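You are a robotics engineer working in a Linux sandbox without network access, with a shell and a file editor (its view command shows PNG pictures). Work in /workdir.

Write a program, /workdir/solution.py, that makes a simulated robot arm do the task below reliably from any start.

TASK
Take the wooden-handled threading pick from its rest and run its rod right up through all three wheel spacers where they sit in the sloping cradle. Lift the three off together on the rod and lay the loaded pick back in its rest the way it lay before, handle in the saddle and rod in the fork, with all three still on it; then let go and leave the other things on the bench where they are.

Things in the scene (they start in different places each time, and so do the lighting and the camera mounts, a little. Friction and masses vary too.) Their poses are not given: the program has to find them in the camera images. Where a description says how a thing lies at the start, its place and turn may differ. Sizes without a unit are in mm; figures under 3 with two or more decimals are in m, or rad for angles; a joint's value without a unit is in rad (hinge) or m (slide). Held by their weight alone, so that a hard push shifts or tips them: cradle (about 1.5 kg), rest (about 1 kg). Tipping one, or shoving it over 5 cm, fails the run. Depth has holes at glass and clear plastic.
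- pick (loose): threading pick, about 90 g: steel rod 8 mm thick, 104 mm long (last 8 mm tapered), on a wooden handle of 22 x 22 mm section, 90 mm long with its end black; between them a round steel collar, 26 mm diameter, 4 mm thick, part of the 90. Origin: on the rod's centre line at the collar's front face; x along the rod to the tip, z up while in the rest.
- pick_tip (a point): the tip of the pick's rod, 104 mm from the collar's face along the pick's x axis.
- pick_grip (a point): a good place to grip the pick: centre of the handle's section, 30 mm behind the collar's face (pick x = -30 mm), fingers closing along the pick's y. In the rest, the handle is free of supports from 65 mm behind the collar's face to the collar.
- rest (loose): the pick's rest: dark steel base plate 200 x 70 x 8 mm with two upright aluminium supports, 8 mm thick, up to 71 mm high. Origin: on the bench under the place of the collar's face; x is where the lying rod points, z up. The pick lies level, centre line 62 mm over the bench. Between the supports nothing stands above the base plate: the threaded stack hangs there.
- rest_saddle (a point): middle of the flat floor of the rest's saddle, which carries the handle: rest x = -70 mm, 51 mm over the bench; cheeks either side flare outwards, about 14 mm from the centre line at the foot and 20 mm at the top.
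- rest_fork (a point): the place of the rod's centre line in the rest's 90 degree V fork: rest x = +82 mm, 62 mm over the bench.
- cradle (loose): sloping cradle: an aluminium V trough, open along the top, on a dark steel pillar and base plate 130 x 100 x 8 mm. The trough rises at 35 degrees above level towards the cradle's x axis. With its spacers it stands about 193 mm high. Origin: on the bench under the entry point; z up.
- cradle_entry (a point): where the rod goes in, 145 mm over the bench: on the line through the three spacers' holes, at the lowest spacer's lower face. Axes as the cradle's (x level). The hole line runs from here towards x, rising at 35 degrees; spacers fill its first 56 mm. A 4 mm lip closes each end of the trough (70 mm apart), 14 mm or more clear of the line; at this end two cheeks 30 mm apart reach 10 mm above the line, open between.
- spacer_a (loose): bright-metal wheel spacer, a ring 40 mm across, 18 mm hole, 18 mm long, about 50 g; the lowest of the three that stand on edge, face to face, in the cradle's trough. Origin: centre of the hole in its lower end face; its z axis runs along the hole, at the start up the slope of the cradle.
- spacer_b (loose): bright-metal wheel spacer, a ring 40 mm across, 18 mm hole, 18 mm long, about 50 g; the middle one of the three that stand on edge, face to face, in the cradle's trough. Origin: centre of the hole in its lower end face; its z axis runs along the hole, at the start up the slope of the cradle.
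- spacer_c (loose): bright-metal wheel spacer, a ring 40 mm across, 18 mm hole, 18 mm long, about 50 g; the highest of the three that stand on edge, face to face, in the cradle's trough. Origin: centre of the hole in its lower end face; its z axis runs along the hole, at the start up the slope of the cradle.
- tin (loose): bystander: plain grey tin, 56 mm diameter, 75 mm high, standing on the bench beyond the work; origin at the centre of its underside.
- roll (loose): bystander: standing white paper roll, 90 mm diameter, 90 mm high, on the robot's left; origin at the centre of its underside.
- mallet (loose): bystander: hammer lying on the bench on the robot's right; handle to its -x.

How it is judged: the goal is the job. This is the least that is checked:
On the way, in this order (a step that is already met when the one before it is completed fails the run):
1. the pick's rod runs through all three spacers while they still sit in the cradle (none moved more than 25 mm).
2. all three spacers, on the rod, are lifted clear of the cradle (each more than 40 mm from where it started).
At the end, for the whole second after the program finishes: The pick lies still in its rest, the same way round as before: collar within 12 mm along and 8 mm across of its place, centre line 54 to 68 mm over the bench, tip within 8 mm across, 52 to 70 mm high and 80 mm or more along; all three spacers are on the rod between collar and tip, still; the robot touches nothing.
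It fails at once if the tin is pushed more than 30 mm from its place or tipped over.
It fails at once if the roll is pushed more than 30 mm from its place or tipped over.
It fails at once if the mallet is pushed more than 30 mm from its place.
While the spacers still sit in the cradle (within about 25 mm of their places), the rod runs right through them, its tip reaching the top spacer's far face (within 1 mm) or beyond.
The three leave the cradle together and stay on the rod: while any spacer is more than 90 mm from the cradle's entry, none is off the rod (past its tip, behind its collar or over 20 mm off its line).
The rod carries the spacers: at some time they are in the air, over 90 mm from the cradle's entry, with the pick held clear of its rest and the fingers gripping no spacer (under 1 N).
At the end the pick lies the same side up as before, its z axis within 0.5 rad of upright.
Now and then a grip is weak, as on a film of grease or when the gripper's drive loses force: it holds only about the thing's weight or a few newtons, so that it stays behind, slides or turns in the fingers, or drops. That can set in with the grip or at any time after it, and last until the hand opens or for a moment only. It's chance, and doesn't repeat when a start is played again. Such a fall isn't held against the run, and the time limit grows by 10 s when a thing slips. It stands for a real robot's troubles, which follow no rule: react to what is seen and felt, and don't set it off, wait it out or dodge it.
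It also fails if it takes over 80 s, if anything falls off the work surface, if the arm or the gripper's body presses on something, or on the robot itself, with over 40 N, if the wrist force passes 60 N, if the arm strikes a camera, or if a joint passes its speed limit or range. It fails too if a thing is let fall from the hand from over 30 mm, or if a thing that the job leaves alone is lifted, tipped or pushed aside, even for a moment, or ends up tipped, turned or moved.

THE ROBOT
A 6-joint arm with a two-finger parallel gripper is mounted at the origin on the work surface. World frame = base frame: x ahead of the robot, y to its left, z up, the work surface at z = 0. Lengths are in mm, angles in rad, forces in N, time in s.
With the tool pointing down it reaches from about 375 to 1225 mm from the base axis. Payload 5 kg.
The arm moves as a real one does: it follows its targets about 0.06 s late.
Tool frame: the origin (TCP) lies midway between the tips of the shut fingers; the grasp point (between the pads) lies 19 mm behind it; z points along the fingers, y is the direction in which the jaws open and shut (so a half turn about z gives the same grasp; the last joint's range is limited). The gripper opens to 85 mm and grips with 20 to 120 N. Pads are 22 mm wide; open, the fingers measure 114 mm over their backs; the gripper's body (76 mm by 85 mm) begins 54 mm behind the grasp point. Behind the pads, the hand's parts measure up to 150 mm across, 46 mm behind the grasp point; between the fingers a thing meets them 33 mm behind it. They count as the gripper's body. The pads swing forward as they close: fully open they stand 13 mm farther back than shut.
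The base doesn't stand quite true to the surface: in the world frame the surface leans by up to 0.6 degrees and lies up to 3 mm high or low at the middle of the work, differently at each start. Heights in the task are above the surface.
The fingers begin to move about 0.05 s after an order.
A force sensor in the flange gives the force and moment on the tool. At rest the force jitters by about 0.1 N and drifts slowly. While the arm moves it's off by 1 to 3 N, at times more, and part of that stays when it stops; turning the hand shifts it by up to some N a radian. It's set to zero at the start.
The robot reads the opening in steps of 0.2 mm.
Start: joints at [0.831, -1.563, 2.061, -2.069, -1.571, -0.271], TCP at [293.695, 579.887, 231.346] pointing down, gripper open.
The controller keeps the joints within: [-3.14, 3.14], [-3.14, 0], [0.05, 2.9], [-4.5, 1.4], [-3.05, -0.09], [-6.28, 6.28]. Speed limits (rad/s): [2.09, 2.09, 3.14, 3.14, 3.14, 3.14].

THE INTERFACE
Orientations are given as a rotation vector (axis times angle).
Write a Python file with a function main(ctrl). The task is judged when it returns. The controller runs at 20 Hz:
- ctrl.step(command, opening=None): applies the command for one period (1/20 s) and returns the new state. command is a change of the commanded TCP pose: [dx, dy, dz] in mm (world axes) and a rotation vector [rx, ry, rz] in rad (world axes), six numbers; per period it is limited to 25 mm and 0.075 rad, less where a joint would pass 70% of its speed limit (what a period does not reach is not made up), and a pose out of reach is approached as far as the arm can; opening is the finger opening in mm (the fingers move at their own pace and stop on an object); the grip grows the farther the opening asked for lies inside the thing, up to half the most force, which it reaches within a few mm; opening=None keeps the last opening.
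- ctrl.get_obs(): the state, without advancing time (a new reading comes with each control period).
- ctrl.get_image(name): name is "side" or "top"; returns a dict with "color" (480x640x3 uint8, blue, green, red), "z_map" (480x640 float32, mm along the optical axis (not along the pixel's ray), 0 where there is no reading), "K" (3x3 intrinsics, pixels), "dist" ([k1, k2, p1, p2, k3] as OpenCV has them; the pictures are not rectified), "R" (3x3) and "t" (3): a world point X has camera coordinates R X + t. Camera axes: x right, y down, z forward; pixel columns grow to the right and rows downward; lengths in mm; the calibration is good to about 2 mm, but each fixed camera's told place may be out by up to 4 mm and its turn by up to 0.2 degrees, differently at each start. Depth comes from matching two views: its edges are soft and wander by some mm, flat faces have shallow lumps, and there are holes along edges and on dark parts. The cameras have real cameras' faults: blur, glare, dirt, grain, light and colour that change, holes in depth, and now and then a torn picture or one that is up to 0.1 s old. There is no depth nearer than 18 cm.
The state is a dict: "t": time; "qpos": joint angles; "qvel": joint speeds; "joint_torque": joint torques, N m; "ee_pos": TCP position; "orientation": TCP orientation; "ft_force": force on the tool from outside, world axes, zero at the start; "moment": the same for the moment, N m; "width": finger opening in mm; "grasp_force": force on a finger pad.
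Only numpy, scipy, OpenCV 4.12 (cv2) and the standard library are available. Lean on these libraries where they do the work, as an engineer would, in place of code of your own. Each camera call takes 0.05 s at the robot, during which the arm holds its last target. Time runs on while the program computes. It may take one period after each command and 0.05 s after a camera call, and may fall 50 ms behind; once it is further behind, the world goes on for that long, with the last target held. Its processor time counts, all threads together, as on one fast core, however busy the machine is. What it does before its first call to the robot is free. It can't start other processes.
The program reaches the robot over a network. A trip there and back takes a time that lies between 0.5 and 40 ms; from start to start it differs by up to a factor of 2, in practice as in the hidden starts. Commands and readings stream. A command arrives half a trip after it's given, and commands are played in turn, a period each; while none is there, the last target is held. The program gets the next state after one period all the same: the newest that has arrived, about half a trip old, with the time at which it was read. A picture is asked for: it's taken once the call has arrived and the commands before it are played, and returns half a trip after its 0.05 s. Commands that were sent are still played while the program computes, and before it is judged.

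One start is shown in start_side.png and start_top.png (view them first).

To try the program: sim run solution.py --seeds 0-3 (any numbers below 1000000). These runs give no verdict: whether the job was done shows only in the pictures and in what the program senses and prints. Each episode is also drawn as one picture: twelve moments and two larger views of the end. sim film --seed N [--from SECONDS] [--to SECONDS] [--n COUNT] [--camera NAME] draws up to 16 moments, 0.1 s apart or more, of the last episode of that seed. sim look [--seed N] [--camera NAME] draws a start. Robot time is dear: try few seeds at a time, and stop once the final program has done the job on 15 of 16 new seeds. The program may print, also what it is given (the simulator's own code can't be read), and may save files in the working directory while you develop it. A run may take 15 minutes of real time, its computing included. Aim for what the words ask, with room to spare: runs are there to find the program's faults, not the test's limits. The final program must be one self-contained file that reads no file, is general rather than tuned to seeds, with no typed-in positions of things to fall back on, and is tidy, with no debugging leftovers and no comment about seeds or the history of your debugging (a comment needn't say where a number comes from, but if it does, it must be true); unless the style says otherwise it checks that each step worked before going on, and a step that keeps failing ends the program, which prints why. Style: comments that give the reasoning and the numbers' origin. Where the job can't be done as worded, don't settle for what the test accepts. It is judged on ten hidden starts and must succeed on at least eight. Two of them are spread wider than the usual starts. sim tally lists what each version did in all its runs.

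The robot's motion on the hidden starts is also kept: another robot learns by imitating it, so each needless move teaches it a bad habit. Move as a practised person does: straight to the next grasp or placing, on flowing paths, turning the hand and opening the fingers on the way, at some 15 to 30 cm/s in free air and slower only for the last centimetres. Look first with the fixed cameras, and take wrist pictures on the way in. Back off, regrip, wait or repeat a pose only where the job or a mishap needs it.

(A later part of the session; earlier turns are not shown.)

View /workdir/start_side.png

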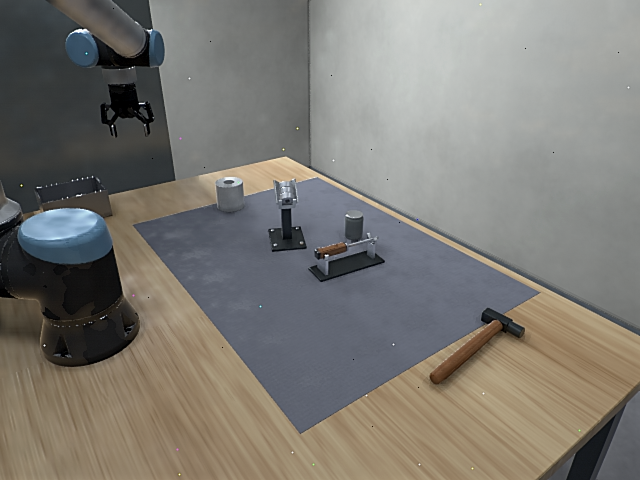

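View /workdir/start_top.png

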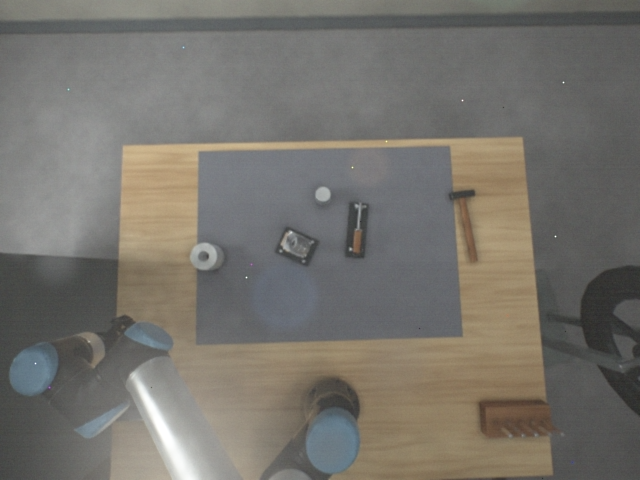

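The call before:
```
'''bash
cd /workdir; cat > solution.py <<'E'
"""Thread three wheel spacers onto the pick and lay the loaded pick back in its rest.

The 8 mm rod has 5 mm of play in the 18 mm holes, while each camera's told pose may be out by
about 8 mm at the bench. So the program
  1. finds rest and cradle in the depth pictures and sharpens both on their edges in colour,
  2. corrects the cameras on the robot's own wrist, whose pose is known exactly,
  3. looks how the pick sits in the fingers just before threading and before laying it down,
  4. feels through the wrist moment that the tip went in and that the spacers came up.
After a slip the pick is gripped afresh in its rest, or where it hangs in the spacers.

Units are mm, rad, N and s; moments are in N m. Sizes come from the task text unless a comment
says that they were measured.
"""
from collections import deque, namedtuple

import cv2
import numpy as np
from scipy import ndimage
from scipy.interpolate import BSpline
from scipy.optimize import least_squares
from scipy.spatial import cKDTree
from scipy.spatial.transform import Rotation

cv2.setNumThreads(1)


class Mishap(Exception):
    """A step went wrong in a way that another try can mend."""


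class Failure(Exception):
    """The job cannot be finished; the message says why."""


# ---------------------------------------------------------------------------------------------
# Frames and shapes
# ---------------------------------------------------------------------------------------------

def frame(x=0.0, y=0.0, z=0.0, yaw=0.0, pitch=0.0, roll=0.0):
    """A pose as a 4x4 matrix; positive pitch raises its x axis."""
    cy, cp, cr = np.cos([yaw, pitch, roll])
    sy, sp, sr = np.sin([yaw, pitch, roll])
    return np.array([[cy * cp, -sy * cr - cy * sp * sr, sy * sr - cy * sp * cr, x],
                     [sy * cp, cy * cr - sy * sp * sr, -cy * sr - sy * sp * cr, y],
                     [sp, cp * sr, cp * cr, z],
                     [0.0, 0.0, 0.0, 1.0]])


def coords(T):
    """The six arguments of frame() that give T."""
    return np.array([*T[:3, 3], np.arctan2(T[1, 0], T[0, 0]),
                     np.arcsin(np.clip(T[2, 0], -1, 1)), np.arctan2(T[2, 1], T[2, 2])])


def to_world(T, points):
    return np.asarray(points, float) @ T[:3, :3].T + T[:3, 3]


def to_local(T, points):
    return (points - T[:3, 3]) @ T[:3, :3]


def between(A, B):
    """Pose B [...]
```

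```text
1.6434174910000001 [579.81 -53.14  -0.07 583.74  99.5    1.56]
close 4.531000000085328e-06
[26.45  0.    0.15  0.   -0.    0.  ] [579.45 -53.1   -0.07 583.33  99.53   1.56]
held 0.13809604199999992
[580.2  -52.94  -0.07 583.92  99.83   1.56] 0.14326254100000035
(array([7.35, 0.44, 1.78]), np.float64(11.42836309687193), 171)
staged 0.2108123449999999
in 9.67000000073881e-07
down 7.050000006003643e-07
True (np.float64(4.800982247832495), array([[-65.16,   1.06,   1.99],
       [ 86.75,   3.15,  -2.92]]), np.float64(0.944), 250) 58.0 False True 0.0
[593.08 -53.28  61.36  -0.06   0.01   0.  ] [np.float64(0.07148272084127873), np.float64(2.866410774553143)] [580.8  -52.8   61.53  -0.06  -0.01  -0.  ]
end 0.3029349760000004
0.8758184849999999 [ 489.59 -118.92   -0.24  422.05  259.93    1.8 ]
close 1.4429999994902687e-06
[28.5   0.   -1.01  0.   -0.    0.  ] [ 488.41 -119.13   -0.24  420.84  259.82    1.8 ]
held 0.0807468870000001
[ 488.69 -118.38   -0.24  421.02  260.73    1.8 ] 0.10018881899999954
(array([2.31, 0.08, 2.08]), np.float64(2.5842183769037375), 171)
staged 0.1725686719999997
in 1.0930000007292051e-06
down 8.429999995840376e-07
True (np.float64(1.8947528180686959), array([[-68.1 ,   1.71,   0.19],
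       [ 83.89,   3.4 ,   0.51]]), np.float64(0.9401993355481728), 301) 64.0 False True 0.0
[ 490.19 -117.38   56.58   -0.24   -0.01   -0.  ] [np.float64(0.1203201928513563), np.float64(3.336081592912646)] [ 488.33 -117.62   58.07   -0.24    0.01    0.  ]
end 0.18585633899999987
```

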